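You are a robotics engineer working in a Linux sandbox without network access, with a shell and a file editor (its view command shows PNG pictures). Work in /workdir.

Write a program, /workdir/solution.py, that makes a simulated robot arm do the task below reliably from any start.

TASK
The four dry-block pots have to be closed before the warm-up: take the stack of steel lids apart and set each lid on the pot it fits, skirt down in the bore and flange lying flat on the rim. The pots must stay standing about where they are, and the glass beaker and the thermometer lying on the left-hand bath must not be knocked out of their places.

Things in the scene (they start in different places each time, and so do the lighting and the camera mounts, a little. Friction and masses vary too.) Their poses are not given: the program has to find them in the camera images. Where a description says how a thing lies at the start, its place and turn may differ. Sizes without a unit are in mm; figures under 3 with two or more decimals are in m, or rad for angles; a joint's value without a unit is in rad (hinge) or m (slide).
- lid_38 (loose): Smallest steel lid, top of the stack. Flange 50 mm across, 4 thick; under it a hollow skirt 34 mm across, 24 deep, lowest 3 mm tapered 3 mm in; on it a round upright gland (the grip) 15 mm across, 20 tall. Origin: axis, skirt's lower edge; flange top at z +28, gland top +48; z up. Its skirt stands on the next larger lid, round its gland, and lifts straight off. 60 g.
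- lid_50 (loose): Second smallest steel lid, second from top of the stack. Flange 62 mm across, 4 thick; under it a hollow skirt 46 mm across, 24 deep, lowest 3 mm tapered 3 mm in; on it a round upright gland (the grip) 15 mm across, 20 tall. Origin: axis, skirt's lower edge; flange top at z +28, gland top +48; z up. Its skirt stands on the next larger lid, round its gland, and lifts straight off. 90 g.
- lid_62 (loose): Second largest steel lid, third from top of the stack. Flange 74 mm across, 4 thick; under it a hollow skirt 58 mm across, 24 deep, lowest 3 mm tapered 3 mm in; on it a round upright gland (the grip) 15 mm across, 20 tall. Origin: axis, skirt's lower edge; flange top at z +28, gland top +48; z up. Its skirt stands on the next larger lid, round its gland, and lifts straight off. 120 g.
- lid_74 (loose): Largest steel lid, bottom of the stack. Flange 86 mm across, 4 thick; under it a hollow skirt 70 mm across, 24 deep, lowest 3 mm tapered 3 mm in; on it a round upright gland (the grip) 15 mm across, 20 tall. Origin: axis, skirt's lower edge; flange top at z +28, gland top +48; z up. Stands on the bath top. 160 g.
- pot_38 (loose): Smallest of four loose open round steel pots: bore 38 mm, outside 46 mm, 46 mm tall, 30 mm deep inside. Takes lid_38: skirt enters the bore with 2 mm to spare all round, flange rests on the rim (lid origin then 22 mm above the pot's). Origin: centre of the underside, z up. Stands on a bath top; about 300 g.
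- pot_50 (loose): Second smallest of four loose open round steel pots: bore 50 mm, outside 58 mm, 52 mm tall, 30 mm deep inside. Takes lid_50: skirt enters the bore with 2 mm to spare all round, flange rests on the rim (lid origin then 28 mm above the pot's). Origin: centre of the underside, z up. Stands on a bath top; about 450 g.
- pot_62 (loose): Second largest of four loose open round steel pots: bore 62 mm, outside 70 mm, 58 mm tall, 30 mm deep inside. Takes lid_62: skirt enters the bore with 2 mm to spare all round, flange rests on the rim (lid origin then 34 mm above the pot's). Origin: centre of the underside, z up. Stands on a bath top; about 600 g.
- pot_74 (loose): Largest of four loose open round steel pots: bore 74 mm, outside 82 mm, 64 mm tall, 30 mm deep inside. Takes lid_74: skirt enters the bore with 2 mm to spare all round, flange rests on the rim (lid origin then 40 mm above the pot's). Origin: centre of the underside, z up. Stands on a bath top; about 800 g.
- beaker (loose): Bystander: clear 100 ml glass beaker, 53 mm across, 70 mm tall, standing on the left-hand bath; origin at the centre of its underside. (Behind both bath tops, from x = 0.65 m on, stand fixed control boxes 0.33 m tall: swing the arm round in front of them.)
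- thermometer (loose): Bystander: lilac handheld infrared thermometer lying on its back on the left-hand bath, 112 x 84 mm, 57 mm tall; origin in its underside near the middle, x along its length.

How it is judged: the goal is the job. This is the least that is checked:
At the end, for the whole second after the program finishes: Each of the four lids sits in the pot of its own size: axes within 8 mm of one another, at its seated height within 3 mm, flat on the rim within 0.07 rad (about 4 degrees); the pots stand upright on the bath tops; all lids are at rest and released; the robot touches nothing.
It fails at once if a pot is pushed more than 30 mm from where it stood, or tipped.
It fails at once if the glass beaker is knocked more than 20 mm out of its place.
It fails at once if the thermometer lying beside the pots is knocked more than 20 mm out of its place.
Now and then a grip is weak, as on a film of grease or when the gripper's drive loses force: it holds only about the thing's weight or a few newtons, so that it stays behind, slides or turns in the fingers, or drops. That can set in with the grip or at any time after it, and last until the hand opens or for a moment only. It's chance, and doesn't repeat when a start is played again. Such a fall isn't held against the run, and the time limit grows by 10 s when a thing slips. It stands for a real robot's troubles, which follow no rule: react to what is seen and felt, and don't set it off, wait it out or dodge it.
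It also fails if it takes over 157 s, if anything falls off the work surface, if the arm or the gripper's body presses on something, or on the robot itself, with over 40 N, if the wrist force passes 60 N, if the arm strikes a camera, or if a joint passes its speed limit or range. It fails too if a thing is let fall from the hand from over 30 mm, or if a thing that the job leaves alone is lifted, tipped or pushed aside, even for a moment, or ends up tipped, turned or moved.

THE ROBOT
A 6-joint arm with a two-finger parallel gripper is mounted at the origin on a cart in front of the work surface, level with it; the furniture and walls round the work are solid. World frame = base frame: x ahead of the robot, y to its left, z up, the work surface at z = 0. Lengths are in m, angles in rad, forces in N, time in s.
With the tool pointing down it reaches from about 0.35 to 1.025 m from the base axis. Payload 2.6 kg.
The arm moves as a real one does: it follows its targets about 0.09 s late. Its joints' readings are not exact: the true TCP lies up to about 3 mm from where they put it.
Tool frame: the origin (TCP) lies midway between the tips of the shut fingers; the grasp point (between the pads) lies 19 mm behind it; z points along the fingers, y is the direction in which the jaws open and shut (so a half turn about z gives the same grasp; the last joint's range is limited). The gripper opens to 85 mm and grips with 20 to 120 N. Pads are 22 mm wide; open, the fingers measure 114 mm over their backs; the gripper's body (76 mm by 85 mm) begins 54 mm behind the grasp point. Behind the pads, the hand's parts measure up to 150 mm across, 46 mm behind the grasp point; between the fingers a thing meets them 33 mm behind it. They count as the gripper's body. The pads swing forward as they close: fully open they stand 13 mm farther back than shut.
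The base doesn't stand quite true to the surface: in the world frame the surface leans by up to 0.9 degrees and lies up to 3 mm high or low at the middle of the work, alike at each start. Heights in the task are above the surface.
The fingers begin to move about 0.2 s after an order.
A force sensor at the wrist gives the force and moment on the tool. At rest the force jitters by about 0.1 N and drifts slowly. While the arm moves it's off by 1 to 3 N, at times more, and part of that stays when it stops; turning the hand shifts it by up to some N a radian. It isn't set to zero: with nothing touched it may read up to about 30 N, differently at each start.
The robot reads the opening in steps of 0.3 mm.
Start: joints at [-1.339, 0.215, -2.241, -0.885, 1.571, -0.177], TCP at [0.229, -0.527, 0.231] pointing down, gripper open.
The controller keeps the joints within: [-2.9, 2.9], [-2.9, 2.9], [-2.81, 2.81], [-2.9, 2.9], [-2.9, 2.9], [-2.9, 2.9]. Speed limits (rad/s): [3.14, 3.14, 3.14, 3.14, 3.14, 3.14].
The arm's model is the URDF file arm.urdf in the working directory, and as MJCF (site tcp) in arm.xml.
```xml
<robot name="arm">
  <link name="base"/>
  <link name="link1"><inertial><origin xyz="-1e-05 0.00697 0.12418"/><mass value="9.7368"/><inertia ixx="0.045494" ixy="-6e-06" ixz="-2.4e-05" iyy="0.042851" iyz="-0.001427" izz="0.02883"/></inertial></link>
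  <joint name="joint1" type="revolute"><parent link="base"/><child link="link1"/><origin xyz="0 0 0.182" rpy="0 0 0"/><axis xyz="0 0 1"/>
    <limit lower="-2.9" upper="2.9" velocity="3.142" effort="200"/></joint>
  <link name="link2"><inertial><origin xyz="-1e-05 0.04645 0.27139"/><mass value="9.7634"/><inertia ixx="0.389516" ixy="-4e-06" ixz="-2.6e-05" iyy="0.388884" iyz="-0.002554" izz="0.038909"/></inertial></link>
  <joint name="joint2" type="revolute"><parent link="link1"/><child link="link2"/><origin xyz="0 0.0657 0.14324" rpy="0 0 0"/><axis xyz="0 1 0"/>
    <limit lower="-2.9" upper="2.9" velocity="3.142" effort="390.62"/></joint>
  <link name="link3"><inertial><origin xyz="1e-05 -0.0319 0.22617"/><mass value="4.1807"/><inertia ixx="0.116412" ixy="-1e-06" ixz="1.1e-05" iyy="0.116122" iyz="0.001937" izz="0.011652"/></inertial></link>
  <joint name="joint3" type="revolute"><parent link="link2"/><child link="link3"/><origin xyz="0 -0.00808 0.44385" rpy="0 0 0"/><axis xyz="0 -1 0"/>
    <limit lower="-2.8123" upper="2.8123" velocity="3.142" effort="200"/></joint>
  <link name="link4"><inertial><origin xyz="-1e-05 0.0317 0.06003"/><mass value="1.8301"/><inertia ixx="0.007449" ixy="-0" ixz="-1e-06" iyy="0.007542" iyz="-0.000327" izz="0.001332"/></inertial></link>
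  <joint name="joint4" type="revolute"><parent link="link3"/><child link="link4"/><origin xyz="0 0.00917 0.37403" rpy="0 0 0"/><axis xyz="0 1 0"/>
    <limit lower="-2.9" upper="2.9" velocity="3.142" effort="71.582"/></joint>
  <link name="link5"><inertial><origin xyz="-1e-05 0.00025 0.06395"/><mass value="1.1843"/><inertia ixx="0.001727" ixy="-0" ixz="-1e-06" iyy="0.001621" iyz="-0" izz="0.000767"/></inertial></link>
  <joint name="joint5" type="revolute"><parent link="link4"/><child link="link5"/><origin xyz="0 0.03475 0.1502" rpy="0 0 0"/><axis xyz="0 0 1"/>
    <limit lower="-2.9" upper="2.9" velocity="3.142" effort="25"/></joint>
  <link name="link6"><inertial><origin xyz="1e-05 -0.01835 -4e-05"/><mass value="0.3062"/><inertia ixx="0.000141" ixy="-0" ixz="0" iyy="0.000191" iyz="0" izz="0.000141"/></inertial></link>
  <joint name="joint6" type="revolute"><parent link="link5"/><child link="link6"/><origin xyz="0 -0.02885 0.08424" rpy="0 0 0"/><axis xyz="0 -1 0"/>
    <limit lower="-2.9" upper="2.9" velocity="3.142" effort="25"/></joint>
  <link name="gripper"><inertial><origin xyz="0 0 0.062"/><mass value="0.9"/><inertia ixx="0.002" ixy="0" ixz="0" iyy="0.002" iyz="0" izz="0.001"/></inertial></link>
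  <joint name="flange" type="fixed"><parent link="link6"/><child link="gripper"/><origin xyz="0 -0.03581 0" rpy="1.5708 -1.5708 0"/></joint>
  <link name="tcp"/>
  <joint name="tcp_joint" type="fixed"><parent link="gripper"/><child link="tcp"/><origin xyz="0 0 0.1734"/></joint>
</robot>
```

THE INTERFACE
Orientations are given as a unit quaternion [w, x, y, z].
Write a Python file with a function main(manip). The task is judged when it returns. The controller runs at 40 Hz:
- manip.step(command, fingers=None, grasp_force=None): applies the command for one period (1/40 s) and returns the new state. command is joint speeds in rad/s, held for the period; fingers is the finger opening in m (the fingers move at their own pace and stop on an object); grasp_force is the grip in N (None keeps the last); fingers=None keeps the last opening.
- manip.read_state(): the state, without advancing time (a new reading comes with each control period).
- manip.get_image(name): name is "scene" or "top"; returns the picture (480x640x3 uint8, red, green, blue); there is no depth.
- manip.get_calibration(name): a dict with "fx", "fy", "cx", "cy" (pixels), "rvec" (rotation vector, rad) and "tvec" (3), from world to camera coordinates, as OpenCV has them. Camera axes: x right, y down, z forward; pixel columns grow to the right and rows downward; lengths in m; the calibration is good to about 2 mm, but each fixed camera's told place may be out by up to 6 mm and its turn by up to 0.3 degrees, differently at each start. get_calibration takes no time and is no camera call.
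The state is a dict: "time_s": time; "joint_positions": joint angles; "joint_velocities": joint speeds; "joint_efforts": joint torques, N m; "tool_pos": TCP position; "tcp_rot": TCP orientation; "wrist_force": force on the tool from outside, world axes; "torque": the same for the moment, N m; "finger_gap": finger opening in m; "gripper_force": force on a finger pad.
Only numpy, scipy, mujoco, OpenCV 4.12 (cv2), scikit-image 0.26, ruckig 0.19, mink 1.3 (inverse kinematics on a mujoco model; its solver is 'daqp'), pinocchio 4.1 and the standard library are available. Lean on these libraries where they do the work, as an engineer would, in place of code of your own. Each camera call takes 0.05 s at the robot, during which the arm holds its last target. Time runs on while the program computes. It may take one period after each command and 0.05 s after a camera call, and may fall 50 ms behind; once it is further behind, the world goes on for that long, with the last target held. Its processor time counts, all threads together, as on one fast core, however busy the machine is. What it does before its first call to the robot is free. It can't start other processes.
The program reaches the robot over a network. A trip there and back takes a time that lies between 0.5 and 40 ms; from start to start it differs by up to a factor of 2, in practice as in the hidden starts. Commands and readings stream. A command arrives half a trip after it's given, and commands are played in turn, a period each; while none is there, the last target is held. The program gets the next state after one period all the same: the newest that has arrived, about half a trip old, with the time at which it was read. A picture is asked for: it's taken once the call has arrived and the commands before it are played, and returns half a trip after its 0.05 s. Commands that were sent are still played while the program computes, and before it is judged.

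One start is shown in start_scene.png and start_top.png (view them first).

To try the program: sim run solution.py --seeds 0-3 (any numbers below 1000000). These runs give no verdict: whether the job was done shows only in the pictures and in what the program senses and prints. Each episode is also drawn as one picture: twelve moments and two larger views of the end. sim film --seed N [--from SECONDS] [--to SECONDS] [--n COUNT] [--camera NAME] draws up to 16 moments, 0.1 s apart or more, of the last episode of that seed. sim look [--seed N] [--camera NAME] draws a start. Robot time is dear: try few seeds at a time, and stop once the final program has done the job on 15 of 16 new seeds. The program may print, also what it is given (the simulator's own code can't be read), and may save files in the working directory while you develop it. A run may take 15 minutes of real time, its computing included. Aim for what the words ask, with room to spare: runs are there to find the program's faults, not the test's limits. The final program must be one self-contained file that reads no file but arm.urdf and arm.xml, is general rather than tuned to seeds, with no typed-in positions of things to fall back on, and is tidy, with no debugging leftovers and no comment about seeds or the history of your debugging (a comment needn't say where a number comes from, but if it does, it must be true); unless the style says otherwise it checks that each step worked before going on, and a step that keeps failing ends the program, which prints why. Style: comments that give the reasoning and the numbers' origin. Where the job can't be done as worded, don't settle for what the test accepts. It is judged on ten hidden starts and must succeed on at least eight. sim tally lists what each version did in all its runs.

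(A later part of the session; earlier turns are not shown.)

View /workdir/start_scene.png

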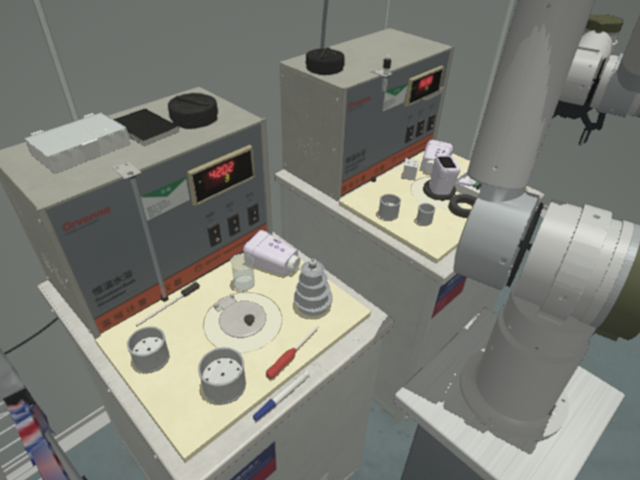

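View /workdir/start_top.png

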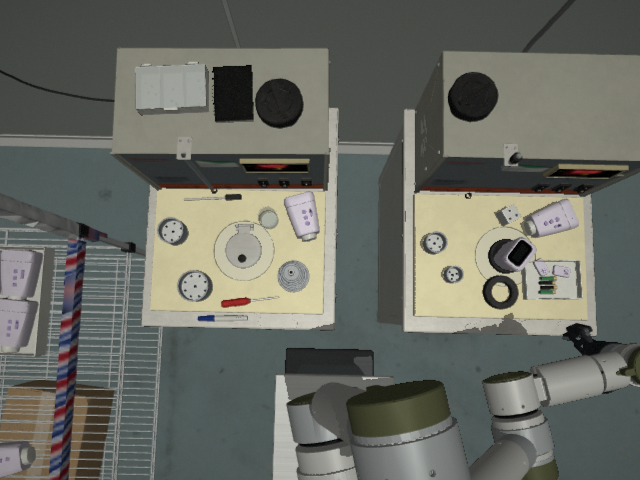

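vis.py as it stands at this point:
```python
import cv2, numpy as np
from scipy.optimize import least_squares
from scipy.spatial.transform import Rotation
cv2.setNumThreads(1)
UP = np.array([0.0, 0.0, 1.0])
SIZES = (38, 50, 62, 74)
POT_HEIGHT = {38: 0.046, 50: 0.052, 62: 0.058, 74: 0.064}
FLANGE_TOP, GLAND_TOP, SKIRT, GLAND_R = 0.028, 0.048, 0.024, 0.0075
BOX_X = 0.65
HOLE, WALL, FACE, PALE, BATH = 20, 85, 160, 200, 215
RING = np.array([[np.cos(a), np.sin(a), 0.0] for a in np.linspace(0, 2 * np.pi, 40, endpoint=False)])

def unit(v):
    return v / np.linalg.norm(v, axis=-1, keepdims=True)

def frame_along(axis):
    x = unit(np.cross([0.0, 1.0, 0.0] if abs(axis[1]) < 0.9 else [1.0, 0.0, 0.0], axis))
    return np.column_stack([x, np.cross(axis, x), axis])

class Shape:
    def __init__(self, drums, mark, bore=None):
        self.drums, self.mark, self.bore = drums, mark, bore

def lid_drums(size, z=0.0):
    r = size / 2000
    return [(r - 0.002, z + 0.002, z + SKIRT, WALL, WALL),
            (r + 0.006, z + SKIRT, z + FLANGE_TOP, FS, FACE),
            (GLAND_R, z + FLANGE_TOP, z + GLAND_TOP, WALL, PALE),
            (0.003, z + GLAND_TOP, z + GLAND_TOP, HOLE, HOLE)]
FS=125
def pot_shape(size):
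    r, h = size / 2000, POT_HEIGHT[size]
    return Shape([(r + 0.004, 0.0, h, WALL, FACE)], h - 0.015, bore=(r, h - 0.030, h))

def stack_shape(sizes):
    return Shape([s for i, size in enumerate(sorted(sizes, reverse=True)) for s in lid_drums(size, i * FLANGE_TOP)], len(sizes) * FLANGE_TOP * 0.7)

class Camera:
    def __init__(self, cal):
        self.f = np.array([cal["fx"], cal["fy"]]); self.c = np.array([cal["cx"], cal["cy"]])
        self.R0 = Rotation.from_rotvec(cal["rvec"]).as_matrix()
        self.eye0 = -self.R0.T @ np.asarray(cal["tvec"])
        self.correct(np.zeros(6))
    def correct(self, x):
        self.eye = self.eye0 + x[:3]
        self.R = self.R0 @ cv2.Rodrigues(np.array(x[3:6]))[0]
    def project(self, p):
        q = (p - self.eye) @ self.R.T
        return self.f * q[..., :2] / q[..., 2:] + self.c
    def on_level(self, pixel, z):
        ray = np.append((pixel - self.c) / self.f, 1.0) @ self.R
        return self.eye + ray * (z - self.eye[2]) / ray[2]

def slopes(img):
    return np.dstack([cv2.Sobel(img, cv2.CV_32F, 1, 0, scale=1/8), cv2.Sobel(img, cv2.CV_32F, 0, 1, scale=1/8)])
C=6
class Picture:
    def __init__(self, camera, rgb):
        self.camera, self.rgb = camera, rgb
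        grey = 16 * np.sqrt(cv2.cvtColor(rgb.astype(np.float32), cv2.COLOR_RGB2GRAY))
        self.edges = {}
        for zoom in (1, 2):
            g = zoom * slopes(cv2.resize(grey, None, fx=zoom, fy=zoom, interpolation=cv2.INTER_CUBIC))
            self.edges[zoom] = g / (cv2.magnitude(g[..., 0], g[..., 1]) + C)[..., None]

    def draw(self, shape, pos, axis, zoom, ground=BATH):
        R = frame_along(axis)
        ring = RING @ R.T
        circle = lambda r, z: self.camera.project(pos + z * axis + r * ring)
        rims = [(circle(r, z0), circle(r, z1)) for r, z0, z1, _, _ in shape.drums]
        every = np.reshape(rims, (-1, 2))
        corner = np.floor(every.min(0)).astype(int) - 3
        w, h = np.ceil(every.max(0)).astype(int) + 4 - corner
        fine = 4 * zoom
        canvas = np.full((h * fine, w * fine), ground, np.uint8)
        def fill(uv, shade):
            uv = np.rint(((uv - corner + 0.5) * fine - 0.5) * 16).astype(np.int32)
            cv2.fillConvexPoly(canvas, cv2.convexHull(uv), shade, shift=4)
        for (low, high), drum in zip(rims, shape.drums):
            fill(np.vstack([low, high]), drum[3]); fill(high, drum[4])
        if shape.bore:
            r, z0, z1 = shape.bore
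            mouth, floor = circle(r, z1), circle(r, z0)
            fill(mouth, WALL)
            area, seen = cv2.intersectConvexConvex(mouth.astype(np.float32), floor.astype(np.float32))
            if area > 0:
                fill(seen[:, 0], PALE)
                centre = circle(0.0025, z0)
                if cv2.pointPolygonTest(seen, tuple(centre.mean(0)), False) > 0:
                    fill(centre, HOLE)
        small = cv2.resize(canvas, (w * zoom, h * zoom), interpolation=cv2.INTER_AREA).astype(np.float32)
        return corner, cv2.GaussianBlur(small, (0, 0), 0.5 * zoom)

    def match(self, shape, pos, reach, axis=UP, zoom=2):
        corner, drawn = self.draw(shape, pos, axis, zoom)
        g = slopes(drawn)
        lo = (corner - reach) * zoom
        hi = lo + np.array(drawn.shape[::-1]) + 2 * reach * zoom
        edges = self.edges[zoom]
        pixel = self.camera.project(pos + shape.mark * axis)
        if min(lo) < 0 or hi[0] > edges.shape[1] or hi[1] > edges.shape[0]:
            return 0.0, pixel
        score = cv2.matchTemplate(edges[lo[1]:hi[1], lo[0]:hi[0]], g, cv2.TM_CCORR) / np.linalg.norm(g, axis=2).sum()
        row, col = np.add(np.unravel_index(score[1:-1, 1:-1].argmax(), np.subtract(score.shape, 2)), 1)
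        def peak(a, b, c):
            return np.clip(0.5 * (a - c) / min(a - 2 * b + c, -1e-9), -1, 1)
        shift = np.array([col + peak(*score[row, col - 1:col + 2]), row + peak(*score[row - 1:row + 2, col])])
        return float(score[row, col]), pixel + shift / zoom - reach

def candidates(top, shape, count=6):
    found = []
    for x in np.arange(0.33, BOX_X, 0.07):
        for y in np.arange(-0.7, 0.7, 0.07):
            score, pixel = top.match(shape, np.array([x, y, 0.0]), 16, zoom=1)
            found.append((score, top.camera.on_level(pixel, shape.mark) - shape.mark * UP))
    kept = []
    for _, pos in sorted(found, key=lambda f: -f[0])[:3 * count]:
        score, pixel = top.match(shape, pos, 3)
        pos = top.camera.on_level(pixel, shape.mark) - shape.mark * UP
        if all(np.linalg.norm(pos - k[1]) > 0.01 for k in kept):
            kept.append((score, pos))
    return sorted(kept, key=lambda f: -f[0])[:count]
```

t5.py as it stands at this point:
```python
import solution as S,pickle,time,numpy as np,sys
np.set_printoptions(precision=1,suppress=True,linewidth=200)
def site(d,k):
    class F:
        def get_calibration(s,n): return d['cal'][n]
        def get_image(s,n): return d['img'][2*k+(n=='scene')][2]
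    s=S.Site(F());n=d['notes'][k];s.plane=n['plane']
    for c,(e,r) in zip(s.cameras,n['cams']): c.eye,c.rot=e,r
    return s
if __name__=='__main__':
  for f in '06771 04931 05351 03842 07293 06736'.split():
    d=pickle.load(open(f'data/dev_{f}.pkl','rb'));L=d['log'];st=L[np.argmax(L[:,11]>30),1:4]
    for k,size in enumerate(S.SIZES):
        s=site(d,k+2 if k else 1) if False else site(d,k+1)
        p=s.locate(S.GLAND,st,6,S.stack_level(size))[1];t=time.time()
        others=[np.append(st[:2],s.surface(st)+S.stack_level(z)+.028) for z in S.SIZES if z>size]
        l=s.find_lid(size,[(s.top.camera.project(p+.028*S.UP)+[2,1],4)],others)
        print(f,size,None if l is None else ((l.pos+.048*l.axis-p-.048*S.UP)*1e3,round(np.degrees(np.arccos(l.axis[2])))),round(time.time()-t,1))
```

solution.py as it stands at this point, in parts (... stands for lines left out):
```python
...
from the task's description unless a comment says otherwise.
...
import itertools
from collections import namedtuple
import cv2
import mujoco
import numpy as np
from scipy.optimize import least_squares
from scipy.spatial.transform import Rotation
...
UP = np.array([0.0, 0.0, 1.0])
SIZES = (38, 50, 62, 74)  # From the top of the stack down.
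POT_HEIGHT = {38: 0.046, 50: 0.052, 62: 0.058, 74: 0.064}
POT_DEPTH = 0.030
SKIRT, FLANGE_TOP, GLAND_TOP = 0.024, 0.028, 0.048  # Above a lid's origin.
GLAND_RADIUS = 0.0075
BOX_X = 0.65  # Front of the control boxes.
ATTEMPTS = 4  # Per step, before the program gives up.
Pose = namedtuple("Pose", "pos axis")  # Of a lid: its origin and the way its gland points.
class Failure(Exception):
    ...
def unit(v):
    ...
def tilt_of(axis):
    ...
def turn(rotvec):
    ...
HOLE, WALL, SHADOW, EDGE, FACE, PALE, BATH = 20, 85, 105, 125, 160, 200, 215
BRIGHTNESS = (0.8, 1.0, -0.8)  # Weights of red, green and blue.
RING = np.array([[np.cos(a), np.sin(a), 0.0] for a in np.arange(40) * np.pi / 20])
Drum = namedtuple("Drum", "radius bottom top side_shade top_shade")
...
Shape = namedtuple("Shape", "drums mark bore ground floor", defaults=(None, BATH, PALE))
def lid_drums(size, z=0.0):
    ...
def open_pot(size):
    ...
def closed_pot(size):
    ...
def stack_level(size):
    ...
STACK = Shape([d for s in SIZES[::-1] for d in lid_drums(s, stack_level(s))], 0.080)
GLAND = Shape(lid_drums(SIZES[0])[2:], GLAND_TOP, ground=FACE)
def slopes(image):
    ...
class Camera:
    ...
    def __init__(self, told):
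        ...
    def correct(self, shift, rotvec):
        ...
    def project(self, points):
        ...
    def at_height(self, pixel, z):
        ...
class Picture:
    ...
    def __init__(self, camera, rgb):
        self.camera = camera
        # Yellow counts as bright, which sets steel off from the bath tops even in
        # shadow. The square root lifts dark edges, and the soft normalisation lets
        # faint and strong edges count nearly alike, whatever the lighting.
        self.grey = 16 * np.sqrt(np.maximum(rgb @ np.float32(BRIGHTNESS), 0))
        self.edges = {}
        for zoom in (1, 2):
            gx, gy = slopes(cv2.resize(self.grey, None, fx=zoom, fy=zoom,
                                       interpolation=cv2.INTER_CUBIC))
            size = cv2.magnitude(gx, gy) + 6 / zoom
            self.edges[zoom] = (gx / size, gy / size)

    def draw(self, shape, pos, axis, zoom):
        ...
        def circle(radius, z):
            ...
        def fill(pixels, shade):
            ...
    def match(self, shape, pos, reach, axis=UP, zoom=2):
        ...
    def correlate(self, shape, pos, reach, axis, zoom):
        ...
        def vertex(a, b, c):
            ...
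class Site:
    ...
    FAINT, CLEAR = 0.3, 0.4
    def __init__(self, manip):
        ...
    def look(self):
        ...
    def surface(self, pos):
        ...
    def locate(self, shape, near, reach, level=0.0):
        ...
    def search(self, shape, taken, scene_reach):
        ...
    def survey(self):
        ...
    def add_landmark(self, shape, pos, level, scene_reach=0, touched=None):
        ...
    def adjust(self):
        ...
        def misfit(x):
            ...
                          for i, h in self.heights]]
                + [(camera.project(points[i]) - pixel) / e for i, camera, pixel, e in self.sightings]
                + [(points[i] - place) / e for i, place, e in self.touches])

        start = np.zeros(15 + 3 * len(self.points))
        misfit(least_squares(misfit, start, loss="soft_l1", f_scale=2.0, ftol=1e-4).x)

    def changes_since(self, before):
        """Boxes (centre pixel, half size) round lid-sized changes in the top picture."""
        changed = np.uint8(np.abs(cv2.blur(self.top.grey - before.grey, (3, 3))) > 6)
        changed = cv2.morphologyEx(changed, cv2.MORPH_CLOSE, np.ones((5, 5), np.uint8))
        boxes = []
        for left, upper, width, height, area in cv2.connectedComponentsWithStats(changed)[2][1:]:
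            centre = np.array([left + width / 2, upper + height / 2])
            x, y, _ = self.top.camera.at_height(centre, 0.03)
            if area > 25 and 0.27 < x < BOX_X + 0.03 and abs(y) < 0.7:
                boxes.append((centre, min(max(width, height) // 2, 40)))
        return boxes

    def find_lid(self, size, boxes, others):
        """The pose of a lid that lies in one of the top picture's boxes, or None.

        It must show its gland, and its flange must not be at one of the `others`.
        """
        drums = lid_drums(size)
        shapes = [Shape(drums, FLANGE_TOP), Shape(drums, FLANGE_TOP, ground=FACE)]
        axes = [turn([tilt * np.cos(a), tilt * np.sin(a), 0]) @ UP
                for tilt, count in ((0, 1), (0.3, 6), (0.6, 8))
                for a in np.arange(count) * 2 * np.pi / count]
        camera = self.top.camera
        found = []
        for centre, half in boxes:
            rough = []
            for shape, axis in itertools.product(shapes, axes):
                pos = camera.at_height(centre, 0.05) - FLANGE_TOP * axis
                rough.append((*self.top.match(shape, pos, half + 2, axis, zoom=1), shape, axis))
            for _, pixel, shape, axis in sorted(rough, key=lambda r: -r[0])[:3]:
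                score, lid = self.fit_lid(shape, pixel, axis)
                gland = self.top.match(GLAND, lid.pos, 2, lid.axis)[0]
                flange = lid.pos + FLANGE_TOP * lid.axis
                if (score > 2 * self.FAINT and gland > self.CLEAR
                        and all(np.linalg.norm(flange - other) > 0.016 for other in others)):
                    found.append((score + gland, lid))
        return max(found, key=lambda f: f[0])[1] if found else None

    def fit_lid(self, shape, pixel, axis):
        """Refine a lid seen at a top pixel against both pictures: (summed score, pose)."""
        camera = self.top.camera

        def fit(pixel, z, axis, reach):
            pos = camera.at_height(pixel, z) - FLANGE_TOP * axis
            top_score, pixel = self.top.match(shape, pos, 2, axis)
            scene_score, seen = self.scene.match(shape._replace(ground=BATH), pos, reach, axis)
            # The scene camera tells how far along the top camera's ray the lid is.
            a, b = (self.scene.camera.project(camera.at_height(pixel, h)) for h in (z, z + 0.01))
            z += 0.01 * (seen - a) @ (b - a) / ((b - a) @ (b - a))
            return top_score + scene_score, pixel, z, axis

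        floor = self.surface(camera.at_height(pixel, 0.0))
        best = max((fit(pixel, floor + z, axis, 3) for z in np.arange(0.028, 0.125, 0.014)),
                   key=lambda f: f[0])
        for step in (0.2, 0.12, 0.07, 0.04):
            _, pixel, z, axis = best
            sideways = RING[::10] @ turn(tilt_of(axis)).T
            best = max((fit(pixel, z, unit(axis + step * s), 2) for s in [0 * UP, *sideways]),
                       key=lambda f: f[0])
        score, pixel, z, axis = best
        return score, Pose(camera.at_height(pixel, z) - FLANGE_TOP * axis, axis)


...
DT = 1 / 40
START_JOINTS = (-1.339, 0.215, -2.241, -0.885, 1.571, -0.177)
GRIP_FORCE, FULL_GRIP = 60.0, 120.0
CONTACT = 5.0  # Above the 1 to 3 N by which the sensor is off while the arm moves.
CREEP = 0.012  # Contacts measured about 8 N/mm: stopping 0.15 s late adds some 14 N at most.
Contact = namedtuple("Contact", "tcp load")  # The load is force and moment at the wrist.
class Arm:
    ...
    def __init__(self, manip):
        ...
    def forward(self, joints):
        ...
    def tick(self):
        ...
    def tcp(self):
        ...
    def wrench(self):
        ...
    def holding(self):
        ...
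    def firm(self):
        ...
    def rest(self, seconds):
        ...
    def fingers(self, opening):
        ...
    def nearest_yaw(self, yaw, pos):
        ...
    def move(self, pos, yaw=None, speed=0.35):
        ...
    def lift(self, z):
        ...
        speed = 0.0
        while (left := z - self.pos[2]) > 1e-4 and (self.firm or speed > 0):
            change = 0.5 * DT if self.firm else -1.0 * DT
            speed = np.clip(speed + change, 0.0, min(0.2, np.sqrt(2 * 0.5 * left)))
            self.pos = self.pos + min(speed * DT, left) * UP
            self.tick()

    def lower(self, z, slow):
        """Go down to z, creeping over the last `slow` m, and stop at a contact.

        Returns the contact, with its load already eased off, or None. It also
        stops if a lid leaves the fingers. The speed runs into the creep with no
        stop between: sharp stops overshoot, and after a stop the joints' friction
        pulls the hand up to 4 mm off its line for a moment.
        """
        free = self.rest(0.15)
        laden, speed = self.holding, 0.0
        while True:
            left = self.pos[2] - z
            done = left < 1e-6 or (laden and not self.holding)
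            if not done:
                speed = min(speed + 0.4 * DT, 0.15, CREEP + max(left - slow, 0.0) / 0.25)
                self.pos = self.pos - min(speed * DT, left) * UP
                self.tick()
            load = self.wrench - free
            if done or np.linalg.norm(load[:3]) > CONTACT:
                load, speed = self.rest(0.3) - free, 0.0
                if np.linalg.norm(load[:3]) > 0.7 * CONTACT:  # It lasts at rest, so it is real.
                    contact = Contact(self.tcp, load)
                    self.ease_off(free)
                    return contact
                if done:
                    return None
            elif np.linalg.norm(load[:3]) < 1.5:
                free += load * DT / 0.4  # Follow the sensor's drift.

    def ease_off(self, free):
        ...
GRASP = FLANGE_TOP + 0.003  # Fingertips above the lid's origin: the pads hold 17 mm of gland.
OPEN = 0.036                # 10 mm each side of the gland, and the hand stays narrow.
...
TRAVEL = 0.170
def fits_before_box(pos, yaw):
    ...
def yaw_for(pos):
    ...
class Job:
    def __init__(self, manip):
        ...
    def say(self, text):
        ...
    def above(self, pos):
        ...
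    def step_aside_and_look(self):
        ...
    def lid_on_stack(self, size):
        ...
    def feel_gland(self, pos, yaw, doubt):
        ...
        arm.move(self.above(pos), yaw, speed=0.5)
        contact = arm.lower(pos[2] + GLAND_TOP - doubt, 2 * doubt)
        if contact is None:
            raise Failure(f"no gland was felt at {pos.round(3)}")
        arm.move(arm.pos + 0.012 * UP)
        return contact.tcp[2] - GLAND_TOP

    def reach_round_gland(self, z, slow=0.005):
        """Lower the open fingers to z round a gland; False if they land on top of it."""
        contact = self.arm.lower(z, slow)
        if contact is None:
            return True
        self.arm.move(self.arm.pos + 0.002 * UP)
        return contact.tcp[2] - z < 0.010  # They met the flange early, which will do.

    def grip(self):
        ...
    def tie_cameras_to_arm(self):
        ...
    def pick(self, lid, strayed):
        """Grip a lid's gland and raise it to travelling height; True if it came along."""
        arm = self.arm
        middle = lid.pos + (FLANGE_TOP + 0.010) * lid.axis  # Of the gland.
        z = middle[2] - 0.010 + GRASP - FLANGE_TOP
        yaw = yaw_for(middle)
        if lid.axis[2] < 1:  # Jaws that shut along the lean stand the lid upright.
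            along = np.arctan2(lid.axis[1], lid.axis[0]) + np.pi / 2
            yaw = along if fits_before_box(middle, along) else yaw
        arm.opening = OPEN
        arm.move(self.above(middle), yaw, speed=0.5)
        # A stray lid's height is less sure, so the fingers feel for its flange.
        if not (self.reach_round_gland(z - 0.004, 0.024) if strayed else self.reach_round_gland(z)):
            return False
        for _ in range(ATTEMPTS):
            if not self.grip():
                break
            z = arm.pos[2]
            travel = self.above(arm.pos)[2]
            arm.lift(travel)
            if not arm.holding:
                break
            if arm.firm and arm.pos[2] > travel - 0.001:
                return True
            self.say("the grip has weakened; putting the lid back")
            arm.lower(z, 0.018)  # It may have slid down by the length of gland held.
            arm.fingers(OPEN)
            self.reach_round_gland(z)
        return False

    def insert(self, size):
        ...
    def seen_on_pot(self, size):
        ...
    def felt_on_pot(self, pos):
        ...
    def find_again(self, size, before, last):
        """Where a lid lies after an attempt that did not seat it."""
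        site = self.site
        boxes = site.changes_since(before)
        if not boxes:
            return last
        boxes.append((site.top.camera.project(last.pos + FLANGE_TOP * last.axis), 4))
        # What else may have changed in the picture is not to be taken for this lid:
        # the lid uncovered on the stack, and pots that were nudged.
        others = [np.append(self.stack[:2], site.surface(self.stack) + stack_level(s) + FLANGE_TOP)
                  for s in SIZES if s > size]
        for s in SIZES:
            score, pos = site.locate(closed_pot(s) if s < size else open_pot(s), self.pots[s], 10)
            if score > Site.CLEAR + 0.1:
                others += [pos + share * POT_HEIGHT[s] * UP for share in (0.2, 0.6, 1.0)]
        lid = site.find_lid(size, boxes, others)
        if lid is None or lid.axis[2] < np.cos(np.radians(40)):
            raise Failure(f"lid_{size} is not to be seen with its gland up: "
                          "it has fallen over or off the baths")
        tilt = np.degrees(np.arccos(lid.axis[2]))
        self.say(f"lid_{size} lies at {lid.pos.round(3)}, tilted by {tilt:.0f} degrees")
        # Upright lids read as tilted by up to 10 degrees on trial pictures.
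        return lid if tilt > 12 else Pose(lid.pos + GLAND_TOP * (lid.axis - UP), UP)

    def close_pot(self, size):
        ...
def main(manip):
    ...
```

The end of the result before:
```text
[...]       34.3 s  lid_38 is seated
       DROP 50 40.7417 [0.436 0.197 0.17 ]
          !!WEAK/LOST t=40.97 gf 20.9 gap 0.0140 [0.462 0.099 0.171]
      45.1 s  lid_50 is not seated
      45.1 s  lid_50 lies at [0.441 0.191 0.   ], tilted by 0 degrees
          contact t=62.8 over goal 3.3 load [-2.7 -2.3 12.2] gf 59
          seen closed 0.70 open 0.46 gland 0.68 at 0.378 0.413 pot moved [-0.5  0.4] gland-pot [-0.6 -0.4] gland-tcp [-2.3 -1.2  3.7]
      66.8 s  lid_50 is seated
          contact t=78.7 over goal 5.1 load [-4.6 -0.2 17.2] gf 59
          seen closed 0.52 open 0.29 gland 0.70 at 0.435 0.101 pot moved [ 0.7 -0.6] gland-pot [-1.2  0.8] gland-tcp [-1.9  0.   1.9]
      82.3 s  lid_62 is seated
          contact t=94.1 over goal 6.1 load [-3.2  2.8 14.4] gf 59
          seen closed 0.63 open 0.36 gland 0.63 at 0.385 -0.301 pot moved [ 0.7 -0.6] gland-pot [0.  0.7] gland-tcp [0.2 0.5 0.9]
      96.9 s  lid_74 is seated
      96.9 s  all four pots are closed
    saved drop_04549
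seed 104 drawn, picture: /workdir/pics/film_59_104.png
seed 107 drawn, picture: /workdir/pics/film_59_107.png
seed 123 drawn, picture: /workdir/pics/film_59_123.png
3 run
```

```bash
cd /workdir; python - <<'E'
import pickle,cv2,numpy as np,solution as S
rows=[]
for f,k,p in[('drop_07085',2,(.42,.4,.04)),('drop_06694',2,(.44,.45,.04)),('drop_06694',3,(.44,.45,.04)),('drop_06694',4,(.44,.45,.04)),('drop_06694',5,(.44,.45,.04))]:
    d=pickle.load(open(f'data/{f}.pkl','rb'));r=[]
    for j,(n,W) in enumerate((('top',36),('scene',55))):
        o=S.Camera(d['cal'][n]).project(np.array(p)).round().astype(int)-W
        r.append(cv2.resize(d['img'][2*k+j][2][o[1]:o[1]+2*W,o[0]:o[0]+2*W,::-1],(380,380),interpolation=cv2.INTER_CUBIC))
    rows.append(np.vstack(r))
cv2.imwrite('m.png',np.hstack(rows))
E
```

View /workdir/m.png

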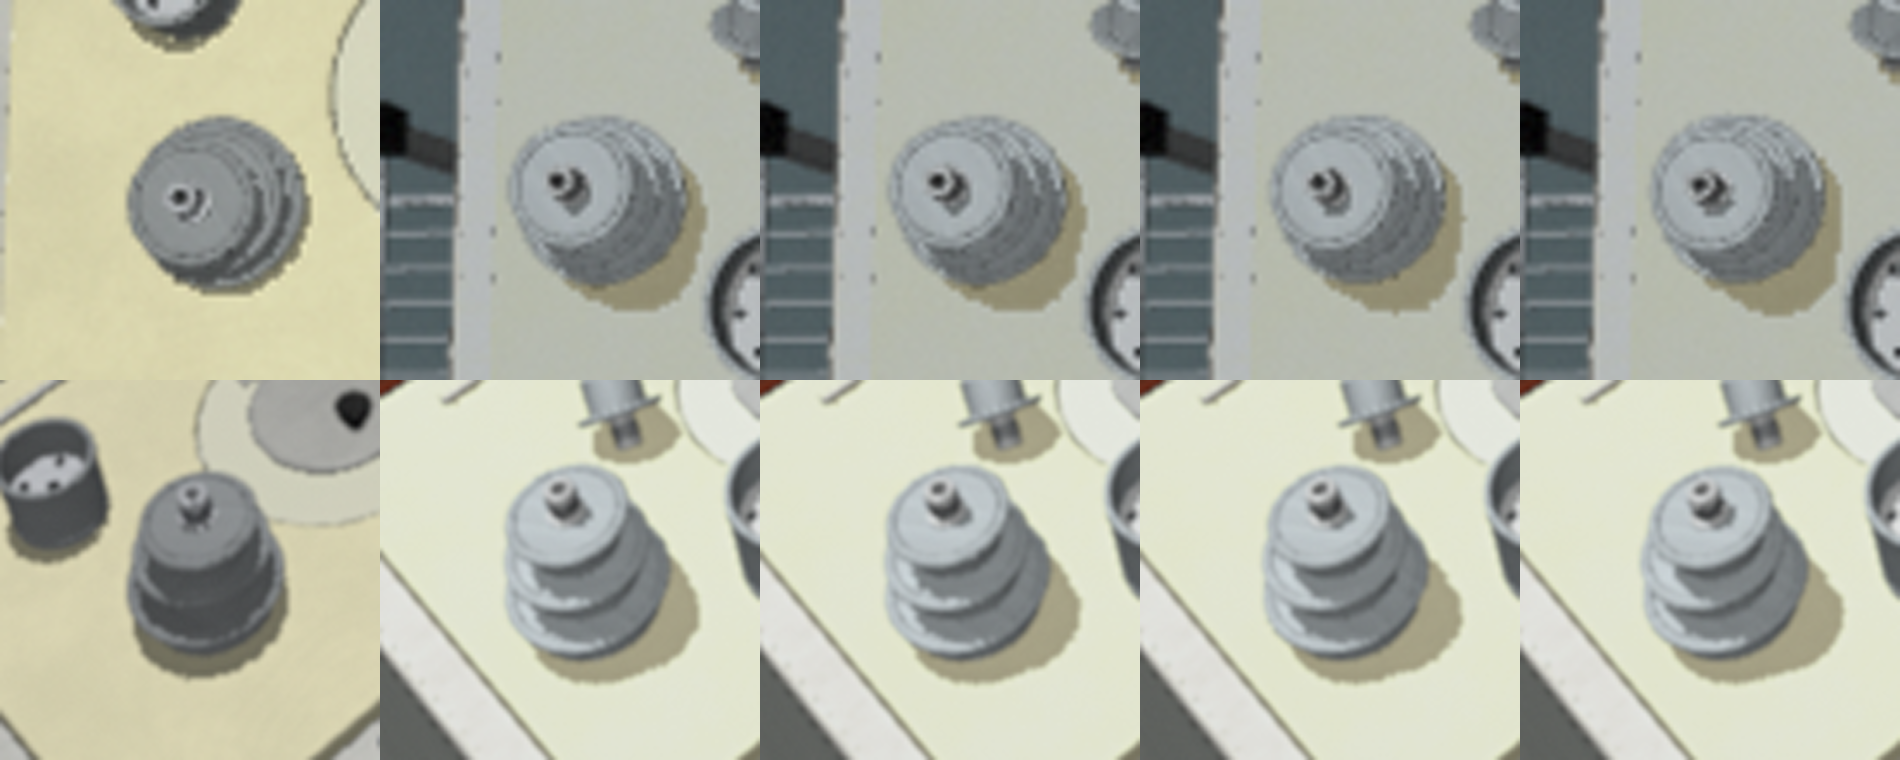

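```bash
cd /workdir; python - <<'E'
s=open('solution.py').read()
def R(a,b):
    global s
    assert s.count(a)==1,(s.count(a),a); s=s.replace(a,b)
R("def find_lid(self, size, boxes, others):","def find_lid(self, size, boxes, columns):")
R("It must show its gland, and its flange must not be at one of the `others`.","It must show its gland, and its flange cannot be inside one of the\n        `columns` (foot, radius, height) that other things fill.")
R('''                if (score > 2 * self.FAINT and gland > self.CLEAR
                        and all(np.linalg.norm(flange - other) > 0.016 for other in others)):
''','''                buried = any(np.linalg.norm((flange - foot)[:2]) < radius
                             and flange[2] < foot[2] + height for foot, radius, height in columns)
                if score > 2 * self.FAINT and gland > self.CLEAR and not buried:
''')
a=s.index("        others = [np.append(self.stack[:2]");b=s.index("        if lid is None or")
s=s[:a]+'''        columns = []
        if size != SIZES[-1]:  # Up to halfway between the next lid's flange and this one's.
            foot = np.append(self.stack[:2], site.surface(self.stack))
            columns.append((foot, 0.050, stack_level(size) + FLANGE_TOP / 2))
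        for s in SIZES:
            score, foot = site.locate(closed_pot(s) if s < size else open_pot(s), self.pots[s], 10)
            if s < size or score > 0.55:  # An open pot that matches this well is empty.
                columns.append((foot, s / 2000 + 0.010, POT_HEIGHT[s] + FLANGE_TOP))
        lid = site.find_lid(size, boxes, columns)
'''+s[b:]
R("def lower(self, z, slow):","def lower(self, z, slow, fastest=0.15):")
R("speed + 0.4 * DT, 0.15, CREEP","speed + 0.4 * DT, fastest, CREEP")
R('''    def reach_round_gland(self, z, slow=0.005):
        """Lower the open fingers to z round a gland; False if they land on top of it."""
        contact = self.arm.lower(z, slow)
''','''    def reach_round_gland(self, z, strayed=False):
        """Lower the open fingers to z round a gland; False if they land on top of it."""
        # A stray lid's height is less sure: the fingers go on until they feel its
        # flange, and slowly enough all the way for a surprise to do no harm.
        contact = self.arm.lower(z - 0.004, 0.010, 0.03) if strayed else self.arm.lower(z, 0.005)
''')
R('''        # A stray lid's height is less sure, so the fingers feel for its flange.
        if not (self.reach_round_gland(z - 0.004, 0.024) if strayed else self.reach_round_gland(z)):
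''','''        if not self.reach_round_gland(z, strayed):
''')
open('solution.py','w').write(s)
E
cat > t8.py <<'E'
import solution as S,pickle,numpy as np
from t5 import site
np.set_printoptions(precision=3,suppress=True)
for f,k,size in[('07085',2,38),('06694',2,38),('04549',3,50),('04072',3,50),('07839',3,50),('05972',3,50),('06287',2,38),('06267',2,38)]:
    d=pickle.load(open(f'data/drop_{f}.pkl','rb'));L=d['log']
    j=S.Job.__new__(S.Job);s0=site(d,0);j.pots,_=s0.survey();j.site=site(d,k);j.stack=L[np.argmax(L[:,11]>30),1:4];j.say=print
    j.pots={z:site(d,1).locate(S.open_pot(z),p,6)[1] for z,p in j.pots.items()}
    try: print(f,j.find_again(size,site(d,k-1).top,S.Pose(np.append(j.stack[:2],S.stack_level(size)),S.UP)))
    except S.Failure as e: print(f,e)
E
OMP_NUM_THREADS=1 python t8.py; sed -n '/^class Job/,$p' solution.py
```

```text
lid_38 lies at [ 0.45  -0.471  0.076], tilted by 28 degrees
07085 Pose(pos=array([ 0.45 , -0.471,  0.076]), axis=array([0.243, 0.404, 0.882]))
06694 lid_38 is not to be seen with its gland up: it has fallen over or off the baths
lid_50 lies at [0.441 0.191 0.   ], tilted by 0 degrees
04549 Pose(pos=array([0.441, 0.191, 0.   ]), axis=array([0., 0., 1.]))
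04072 lid_50 is not to be seen with its gland up: it has fallen over or off the baths
lid_50 lies at [ 0.547 -0.584 -0.002], tilted by 24 degrees
07839 Pose(pos=array([ 0.547, -0.584, -0.002]), axis=array([-0.129,  0.379,  0.916]))
lid_50 lies at [ 0.553  0.464 -0.003], tilted by 19 degrees
05972 Pose(pos=array([ 0.553,  0.464, -0.003]), axis=array([-0.157, -0.291,  0.944]))
06287 lid_38 is not to be seen with its gland up: it has fallen over or off the baths
lid_38 lies at [ 0.494 -0.464  0.072], tilted by 22 degrees
06267 Pose(pos=array([ 0.494, -0.464,  0.072]), axis=array([-0.117,  0.356,  0.927]))
class Job:
    def __init__(self, manip):
        self.arm = Arm(manip)
        self.site = Site(manip)
        self.pots, self.stack = self.site.survey()

    def say(self, text):
        print(f"{self.arm.state['time_s']:6.1f} s  {text}")

    def above(self, pos):
        return np.append(pos[:2], self.site.surface(pos) + TRAVEL)

    def step_aside_and_look(self):
        """Rise, and look from the start pose, where the arm hides none of the work."""
        arm = self.arm
        arm.move(self.above(arm.pos))
        arm.move(*arm.parked, speed=0.5)
        arm.rest(0.2)
        self.site.look()

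    def lid_on_stack(self, size):
        """The pose of the stack's top lid, from its gland."""
        score, pos = self.site.locate(GLAND, self.stack, 6, stack_level(size))
        if score < Site.FAINT:
            raise Failure(f"lid_{size} is not on top of the stack (match {score:.2f})")
        return Pose(pos, UP)

    def feel_gland(self, pos, yaw, doubt):
        """Touch an upright lid's gland with shut fingers; returns its origin's height."""
        arm = self.arm
        arm.opening = 0.0
        arm.move(self.above(pos), yaw, speed=0.5)
        contact = arm.lower(pos[2] + GLAND_TOP - doubt, 2 * doubt)
        if contact is None:
            raise Failure(f"no gland was felt at {pos.round(3)}")
        arm.move(arm.pos + 0.012 * UP)
        return contact.tcp[2] - GLAND_TOP

    def reach_round_gland(self, z, strayed=False):
        """Lower the open fingers to z round a gland; False if they land on top of it."""
        # A stray lid's height is less sure: the fingers go on until they feel its
        # flange, and slowly enough all the way for a surprise to do no harm.
        contact = self.arm.lower(z - 0.004, 0.010, 0.03) if strayed else self.arm.lower(z, 0.005)
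        if contact is None:
            return True
        self.arm.move(self.arm.pos + 0.002 * UP)
        return contact.tcp[2] - z < 0.010  # They met the flange early, which will do.

    def grip(self):
        """Close the fingers, anew if the grip is weak; True once it is firm."""
        for _ in range(ATTEMPTS):
            self.arm.fingers(0.0)
            if self.arm.firm or not self.arm.holding:
                break
            self.say("the grip is weak; gripping anew")
            self.arm.fingers(OPEN)
        return self.arm.firm

    def tie_cameras_to_arm(self):
        """Put the top lid at a place the arm knows and see where the cameras have it."""
        arm, site, size = self.arm, self.site, SIZES[0]
        pos = self.lid_on_stack(size).pos
        # A grip centres the gland along the jaws, so two at right angles centre it
        # fully. Near a box the hand cannot turn so far, and it takes more grips.
        swing = next((a for a in np.radians([45, 35, 25]) if fits_before_box(pos, a)), 0.3)
        yaws = [-swing, swing] * (1 if swing > 0.7 else 3)
        pos[2] = self.feel_gland(pos, yaws[0], 0.010)
        for yaw in yaws:
            arm.fingers(0.044)  # Room for the cameras' error, not yet corrected.
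            arm.move(arm.pos, yaw)
            if arm.tcp[2] > pos[2] + GLAND_TOP and not self.reach_round_gland(pos[2] + GRASP):
                raise Failure("the fingers do not pass the top lid's gland")
            if not self.grip():
                raise Failure("the fingers do not close on the top lid's gland")
        held = np.append(arm.tcp[:2], pos[2])
        arm.fingers(OPEN)
        self.step_aside_and_look()
        site.add_landmark(GLAND, self.lid_on_stack(size).pos, stack_level(size),
                          touched=(held, 0.0006))
        site.adjust()
        self.stack = held
        self.pots = {s: site.locate(open_pot(s), pos, 6)[1] for s, pos in self.pots.items()}
        self.say("the cameras are tied to the arm")

    def pick(self, lid, strayed):
        """Grip a lid's gland and raise it to travelling height; True if it came along."""
        arm = self.arm
        middle = lid.pos + (FLANGE_TOP + 0.010) * lid.axis  # Of the gland.
        z = middle[2] - 0.010 + GRASP - FLANGE_TOP
        yaw = yaw_for(middle)
        if lid.axis[2] < 1:  # Jaws that shut along the lean stand the lid upright.
            along = np.arctan2(lid.axis[1], lid.axis[0]) + np.pi / 2
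            yaw = along if fits_before_box(middle, along) else yaw
        arm.opening = OPEN
        arm.move(self.above(middle), yaw, speed=0.5)
        if not self.reach_round_gland(z, strayed):
            return False
        for _ in range(ATTEMPTS):
            if not self.grip():
                break
            z = arm.pos[2]
            travel = self.above(arm.pos)[2]
            arm.lift(travel)
            if not arm.holding:
                break
            if arm.firm and arm.pos[2] > travel - 0.001:
                return True
            self.say("the grip has weakened; putting the lid back")
            arm.lower(z, 0.018)  # It may have slid down by the length of gland held.
            arm.fingers(OPEN)
            self.reach_round_gland(z)
        return False

    def insert(self, size):
        """Carry the lid to its pot and lower it. Returns its origin if it was felt to seat."""
        arm, pot = self.arm, self.pots[size]
        arm.move(self.above(pot), yaw_for(pot), speed=0.25)
        seat = pot[2] + POT_HEIGHT[size] - SKIRT + GRASP
        for _ in range(2 * ATTEMPTS):
            contact = arm.lower(seat - 0.007, SKIRT + 0.016) if arm.holding else None
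            if contact is None or not arm.holding:
                break
            # The rim stops a skirt 21 to 24 mm short. Between that and the seat's own
            # doubt, the lid has slid in the fingers or is stuck: let go and check.
            short = contact.tcp[2] - seat
            if short < 0.018:
                return contact.tcp - GRASP * UP if short < 0.008 else None
            # The moment about the skirt's lower edge shows on which side it rests on
            # the rim. The sensor sits at the flange, 173.4 mm behind the TCP.
            moment = contact.load[3:] + np.cross((0.1734 + GRASP) * UP, contact.load[:3])
            step = 0.004 * unit(np.array([moment[1], -moment[0], 0.0]))
            self.say(f"lid_{size} stops {1000 * short:.0f} mm short; "
                     f"moving it by {np.round(1000 * step[:2], 1)} mm")
            arm.move(arm.pos + 0.008 * UP)
            arm.move(arm.pos + step)
        return None

    def seen_on_pot(self, size):
        """Update the pot's place; returns its lid's origin if that is seen centred on it."""
        site = self.site
        open_score, open_pos = site.locate(open_pot(size), self.pots[size], 10)
        score, pot = site.locate(closed_pot(size), self.pots[size], 10)
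        gland_score, pos = site.locate(GLAND, pot, 3, POT_HEIGHT[size] - SKIRT)
        if (score > open_score and min(score, gland_score) > Site.FAINT
                and np.linalg.norm((pos - pot)[:2]) < 0.004):
            self.pots[size] = pot
            return pos
        if open_score > Site.CLEAR:
            self.pots[size] = open_pos
        return None

    def felt_on_pot(self, pos):
        """Press the gland of a lid seen on its pot; True if it is down at the seat."""
        high = self.feel_gland(pos + 0.008 * UP, yaw_for(pos), 0.018) - pos[2]
        self.step_aside_and_look()
        return high < 0.006

    def find_again(self, size, before, last):
        """Where a lid lies after an attempt that did not seat it."""
        site = self.site
        boxes = site.changes_since(before)
        if not boxes:
            return last
        boxes.append((site.top.camera.project(last.pos + FLANGE_TOP * last.axis), 4))
        # What else may have changed in the picture is not to be taken for this lid:
        # the lid uncovered on the stack, and pots that were nudged.
        columns = []
        if size != SIZES[-1]:  # Up to halfway between the next lid's flange and this one's.
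            foot = np.append(self.stack[:2], site.surface(self.stack))
            columns.append((foot, 0.050, stack_level(size) + FLANGE_TOP / 2))
        for s in SIZES:
            score, foot = site.locate(closed_pot(s) if s < size else open_pot(s), self.pots[s], 10)
            if s < size or score > 0.55:  # An open pot that matches this well is empty.
                columns.append((foot, s / 2000 + 0.010, POT_HEIGHT[s] + FLANGE_TOP))
        lid = site.find_lid(size, boxes, columns)
        if lid is None or lid.axis[2] < np.cos(np.radians(40)):
            raise Failure(f"lid_{size} is not to be seen with its gland up: "
                          "it has fallen over or off the baths")
        tilt = np.degrees(np.arccos(lid.axis[2]))
        self.say(f"lid_{size} lies at {lid.pos.round(3)}, tilted by {tilt:.0f} degrees")
        # Upright lids read as tilted by up to 10 degrees on trial pictures.
        return lid if tilt > 12 else Pose(lid.pos + GLAND_TOP * (lid.axis - UP), UP)

    def close_pot(self, size):
        arm, site = self.arm, self.site
        lid = self.lid_on_stack(size)
        self.seen_on_pot(size)
        for attempt in range(ATTEMPTS):
            before = site.top
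            felt = self.insert(size) if self.pick(lid, strayed=attempt > 0) else None
            if arm.state["finger_gap"] > 0.008:
                arm.fingers(OPEN)
            self.step_aside_and_look()
            seen = self.seen_on_pot(size)
            if felt is None and seen is not None:
                seen = self.seen_on_pot(size) if self.felt_on_pot(seen) else None
            if seen is not None:
                self.say(f"lid_{size} is seated")
                # A lid that did not shift in the fingers is one more point known to both.
                if attempt == 0 and felt is not None and np.linalg.norm((seen - felt)[:2]) < 0.005:
                    site.add_landmark(GLAND, seen, POT_HEIGHT[size] - SKIRT, touched=(felt, 0.0012))
                    site.adjust()
                return
            self.say(f"lid_{size} is not seated")
            lid = self.find_again(size, before, lid)
        raise Failure(f"lid_{size} was not seated in {ATTEMPTS} attempts")


def main(manip):
    try:
        job = Job(manip)
        job.tie_cameras_to_arm()
        for size in SIZES:
            job.close_pot(size)
        job.say("all four pots are closed")
    except Failure as failure:
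        print(f"Stopped: {failure}")
```

```bash
cd /workdir; python - <<'E'
s=open('solution.py').read()
def R(a,b):
    global s
    assert s.count(a)==1,(s.count(a),a); s=s.replace(a,b)
R("        self.camera = camera\n","        self.camera, self.rgb = camera, np.float32(rgb)\n")
R("self.grey = 16 * np.sqrt(np.maximum(rgb @","grey = 16 * np.sqrt(np.maximum(self.rgb @")
R("slopes(cv2.resize(self.grey, None, fx=zoom, fy=zoom,\n                                       interpolation=cv2.INTER_CUBIC))","slopes(cv2.resize(grey, None, fx=zoom, fy=zoom, interpolation=cv2.INTER_CUBIC))")
a=s.index("    def changes_since(");b=s.index("    def fit_lid(")
s=s[:a]+'''    def find_lid(self, size, before, last, columns):
        """The pose of a lid that shows its gland, or None.

        It lies at its `last` pose still, or where the top picture has changed since
        `before`; its flange cannot be inside one of the `columns` (foot, radius,
        height) that other things fill.
        """
        camera = self.top.camera
        # The pictures' noise is about one grey level.
        changed = np.uint8(np.abs(cv2.blur(self.top.rgb - before.rgb, (3, 3))).max(axis=2) > 8)
        changed = cv2.morphologyEx(changed, cv2.MORPH_CLOSE, np.ones((5, 5), np.uint8))
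        last_flange = last.pos + FLANGE_TOP * last.axis
        windows = [(camera.project(last_flange), 6)]
        for left, upper, width, height, area in cv2.connectedComponentsWithStats(changed)[2][1:]:
            centre = np.array([left + width / 2, upper + height / 2])
            x, y, _ = camera.at_height(centre, 0.03)
            if area > 80 and 0.27 < x < BOX_X + 0.03 and abs(y) < 0.7:  # lid_38 covers 270 pixels.
                windows.append((centre, min(max(width, height) // 2 + 2, 40)))

        def plausible(lid):
            flange = lid.pos + FLANGE_TOP * lid.axis
            column, row = np.rint(camera.project(flange)).astype(int)
            new = changed[row - 6:row + 7, column - 6:column + 7].mean() > 0.5
            buried = any(np.linalg.norm((flange - foot)[:2]) < radius
                         and flange[2] < foot[2] + height for foot, radius, height in columns)
            return (new or np.linalg.norm(flange - last_flange) < 0.015) and not buried

        shapes = [Shape(lid_drums(size), FLANGE_TOP, ground=shade) for shade in (BATH, FACE)]
        axes = [turn([tilt * np.cos(a), tilt * np.sin(a), 0]) @ UP
                for tilt, count in ((0, 1), (0.3, 6), (0.6, 8))
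                for a in np.arange(count) * 2 * np.pi / count]
        found = []
        for centre, reach in windows:
            rough = []
            for shape, axis in itertools.product(shapes, axes):
                pos = camera.at_height(centre, 0.05) - FLANGE_TOP * axis
                rough.append((*self.top.match(shape, pos, reach, axis, zoom=1), shape, axis))
            for _, pixel, shape, axis in sorted(rough, key=lambda r: -r[0])[:3]:
                score, lid = self.fit_lid(shape, pixel, axis)
                gland = self.top.match(GLAND, lid.pos, 2, lid.axis)[0]
                if score > 2 * self.FAINT and gland > self.CLEAR and plausible(lid):
                    found.append((score + gland, lid))
        return max(found, key=lambda f: f[0])[1] if found else None

'''+s[b:]
R('''        boxes = site.changes_since(before)
        if not boxes:
            return last
        boxes.append((site.top.camera.project(last.pos + FLANGE_TOP * last.axis), 4))
''','')
R("site.find_lid(size, boxes, columns)","site.find_lid(size, before, last, columns)")
R('''            score, foot = site.locate(closed_pot(s) if s < size else open_pot(s), self.pots[s], 10)
''','''            score, foot = site.locate(closed_pot(s) if s < size else open_pot(s), self.pots[s], 10)
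''')
open('solution.py','w').write(s)
s=open('t5.py').read()
s=s.replace("s.find_lid(size,[(s.top.camera.project(p+.028*S.UP)+[2,1],4)],others)","s.find_lid(size,s.top,S.Pose(p+[.004,.003,0],S.UP),[(np.append(st[:2],s.surface(st)),.05,S.stack_level(size)+.014)] if size<74 else [])")
open('t5.py','w').write(s)
E
export OMP_NUM_THREADS=1; python t8.py > o1.txt & python t5.py | awk '{printf "%s | ",$0} NR%4==0{print ""}'; wait; cat o1.txt
```

```text
06771 38 (array([-0.1,  0.3,  0.2]), 4) 1.4 | 06771 50 (array([-0. ,  0.3, -0.2]), 7) 2.5 | 06771 62 (array([ 0.1, -0.2, -1.3]), 0) 1.6 | 06771 74 (array([ 0. , -0.1,  0.1]), 0) 1.7 | 
04931 38 (array([ 0.1,  0.3, -2.9]), 7) 1.8 | 04931 50 (array([ 0. ,  0.1, -2.2]), 7) 2.8 | 04931 62 (array([ 0.1,  0.1, -1.8]), 4) 2.3 | 04931 74 (array([ 0.1, -0. , -1.4]), 2) 1.9 | 
05351 38 (array([ 0.1,  0. , -0.8]), 2) 1.4 | 05351 50 (array([-0.1, -0. ,  0.6]), 3) 1.7 | 05351 62 (array([-0.1,  0.1,  0.9]), 6) 1.4 | 05351 74 (array([-0.2, -0.1,  2. ]), 3) 2.2 | 
03842 38 (array([ 0.1, -0.4, -2. ]), 3) 2.3 | 03842 50 (array([-0. , -0.1, -0.2]), 2) 2.2 | 03842 62 (array([-0. ,  0.1,  0.3]), 2) 2.1 | 03842 74 (array([-0.1,  0.3,  1.4]), 0) 2.0 | 
07293 38 (array([ 0.2,  0. , -1. ]), 3) 2.1 | 07293 50 (array([-0. , -0.1, -0.5]), 4) 1.8 | 07293 62 (array([ 0.2, -0. , -0.3]), 3) 1.7 | 07293 74 (array([ 0.1, -0.3, -0.4]), 2) 1.4 | 
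06736 38 (array([ 0.2,  0.9, -3.1]), 0) 2.1 | 06736 50 (array([ 0.1,  0.3, -1.6]), 2) 1.7 | 06736 62 (array([ 0.1,  0.5, -1.8]), 0) 1.7 | 06736 74 (array([ 0.1,  0.2, -0.6]), 0) 1.7 | 
07085 lid_38 is not to be seen with its gland up: it has fallen over or off the baths
06694 lid_38 is not to be seen with its gland up: it has fallen over or off the baths
lid_50 lies at [0.441 0.191 0.   ], tilted by 0 degrees
04549 Pose(pos=array([0.441, 0.191, 0.   ]), axis=array([0., 0., 1.]))
04072 lid_50 is not to be seen with its gland up: it has fallen over or off the baths
07839 lid_50 is not to be seen with its gland up: it has fallen over or off the baths
lid_50 lies at [ 0.553  0.464 -0.003], tilted by 19 degrees
05972 Pose(pos=array([ 0.553,  0.464, -0.003]), axis=array([-0.157, -0.291,  0.944]))
06287 lid_38 is not to be seen with its gland up: it has fallen over or off the baths
06267 lid_38 is not to be seen with its gland up: it has fallen over or off the baths
```

```bash
cd /workdir; python - <<'E'
s=open('solution.py').read()
def R(a,b):
    global s
    assert s.count(a)==1,(s.count(a),a); s=s.replace(a,b)
R('''            if s < size or score > 0.55:  # An open pot that matches this well is empty.
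''','''            # A larger pot may hold the lid and still look fairly like an open pot.
            if s < size or score > (Site.CLEAR if s == size else 0.55):
''')
R('''        seat = pot[2] + POT_HEIGHT[size] - SKIRT + GRASP
''','''        if arm.force == FULL_GRIP:
            self.say(f"the grip on lid_{size} weakened on the way")
        seat = pot[2] + POT_HEIGHT[size] - SKIRT + GRASP
''')
open('solution.py','w').write(s)
E
cat > stay.py <<'E'
import sys; sys.path.insert(0,'/workdir')
import numpy as np, solution as S, dev
def main(m):
    st=dict(n=0,shift=.0)
    fb=S.fits_before_box;tie=S.Job.tie_cameras_to_arm
    def t(s):
        S.fits_before_box=lambda p,y:fb([.582,p[1]],y);tie(s);S.fits_before_box=fb
    S.Job.tie_cameras_to_arm=t
    lf=S.Arm.lift
    def lift(a,z):
        st['n']+=1
        if st['n'] in(1,4):
            print('   LEAVE BEHIND');a.move(a.pos+[.003,0,.006]);a.opening=.02;a.rest(.3);a.move(a.pos+[0,0,.03]);a.opening=0.;a.rest(.5)
        lf(a,z)
    S.Arm.lift=lift
    dev.main(m,'stay')
E
OMP_NUM_THREADS=1 python t8.py | cut -c1-70; sim run stay.py --seeds 105
```

```text
07085 lid_38 is not to be seen with its gland up: it has fallen over o
06694 lid_38 is not to be seen with its gland up: it has fallen over o
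lid_50 lies at [0.441 0.191 0.   ], tilted by 0 degrees
04549 Pose(pos=array([0.441, 0.191, 0.   ]), axis=array([0., 0., 1.]))
04072 lid_50 is not to be seen with its gland up: it has fallen over o
07839 lid_50 is not to be seen with its gland up: it has fallen over o
05972 lid_50 is not to be seen with its gland up: it has fallen over o
06287 lid_38 is not to be seen with its gland up: it has fallen over o
06267 lid_38 is not to be seen with its gland up: it has fallen over o
seed 105: stopped at 38.43 s: the program stopped with an error, or used up its computing time (38.43 s, 3.67 s of it while the program computed)
  peaks (forces smoothed over 0.04 s; joint_speed as a share of its limit): {'wrist_N': 8.43, 'joint_speed': 0.75}
  printed:
    Traceback (most recent call last):
      File "/workdir/stay.py", line 16, in main
        dev.main(m,'stay')
        ~~~~~~~~^^^^^^^^^^
      File "/workdir/dev.py", line 38, in main
        try: S.main(r)
             ~~~~~~^^^
      File "/workdir/solution.py", line 769, in main
        job.close_pot(size)
        ~~~~~~~~~~~~~^^^^^^
      File "/workdir/solution.py", line 745, in close_pot
        felt = self.insert(size) if self.pick(lid, strayed=attempt > 0) else None
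                                    ~~~~~~~~~^^^^^^^^^^^^^^^^^^^^^^^^^^
      File "/workdir/solution.py", line 652, in pick
        if not self.reach_round_gland(z, strayed):
               ~~~~~~~~~~~~~~~~~~~~~~^^^^^^^^^^^^
      File "/workdir/solution.py", line 599, in reach_round_gland
        contact = self.arm.lower(z - 0.004, 0.010, 0.03) if strayed else self.arm.lower(z, 0.005)
                  ~~~~~~~~~~~~~~^^^^^^^^^^^^^^^^^^^^^^^^
    TypeError: instrument.<locals>.lower() takes 3 positional arguments but 4 were given
          contact t=7.6 over goal 11.7 load [-0.5 -0.3  8.2] gf 4
      25.2 s  the cameras are tied to the arm
       LEAVE BEHIND
      35.0 s  lid_38 is not seated
      35.0 s  lid_38 lies at [0.549 0.45  0.085], tilted by 7 degrees
    saved stay_09344
seed 105 drawn, picture: /workdir/pics/film_60_105.png
1 run
```

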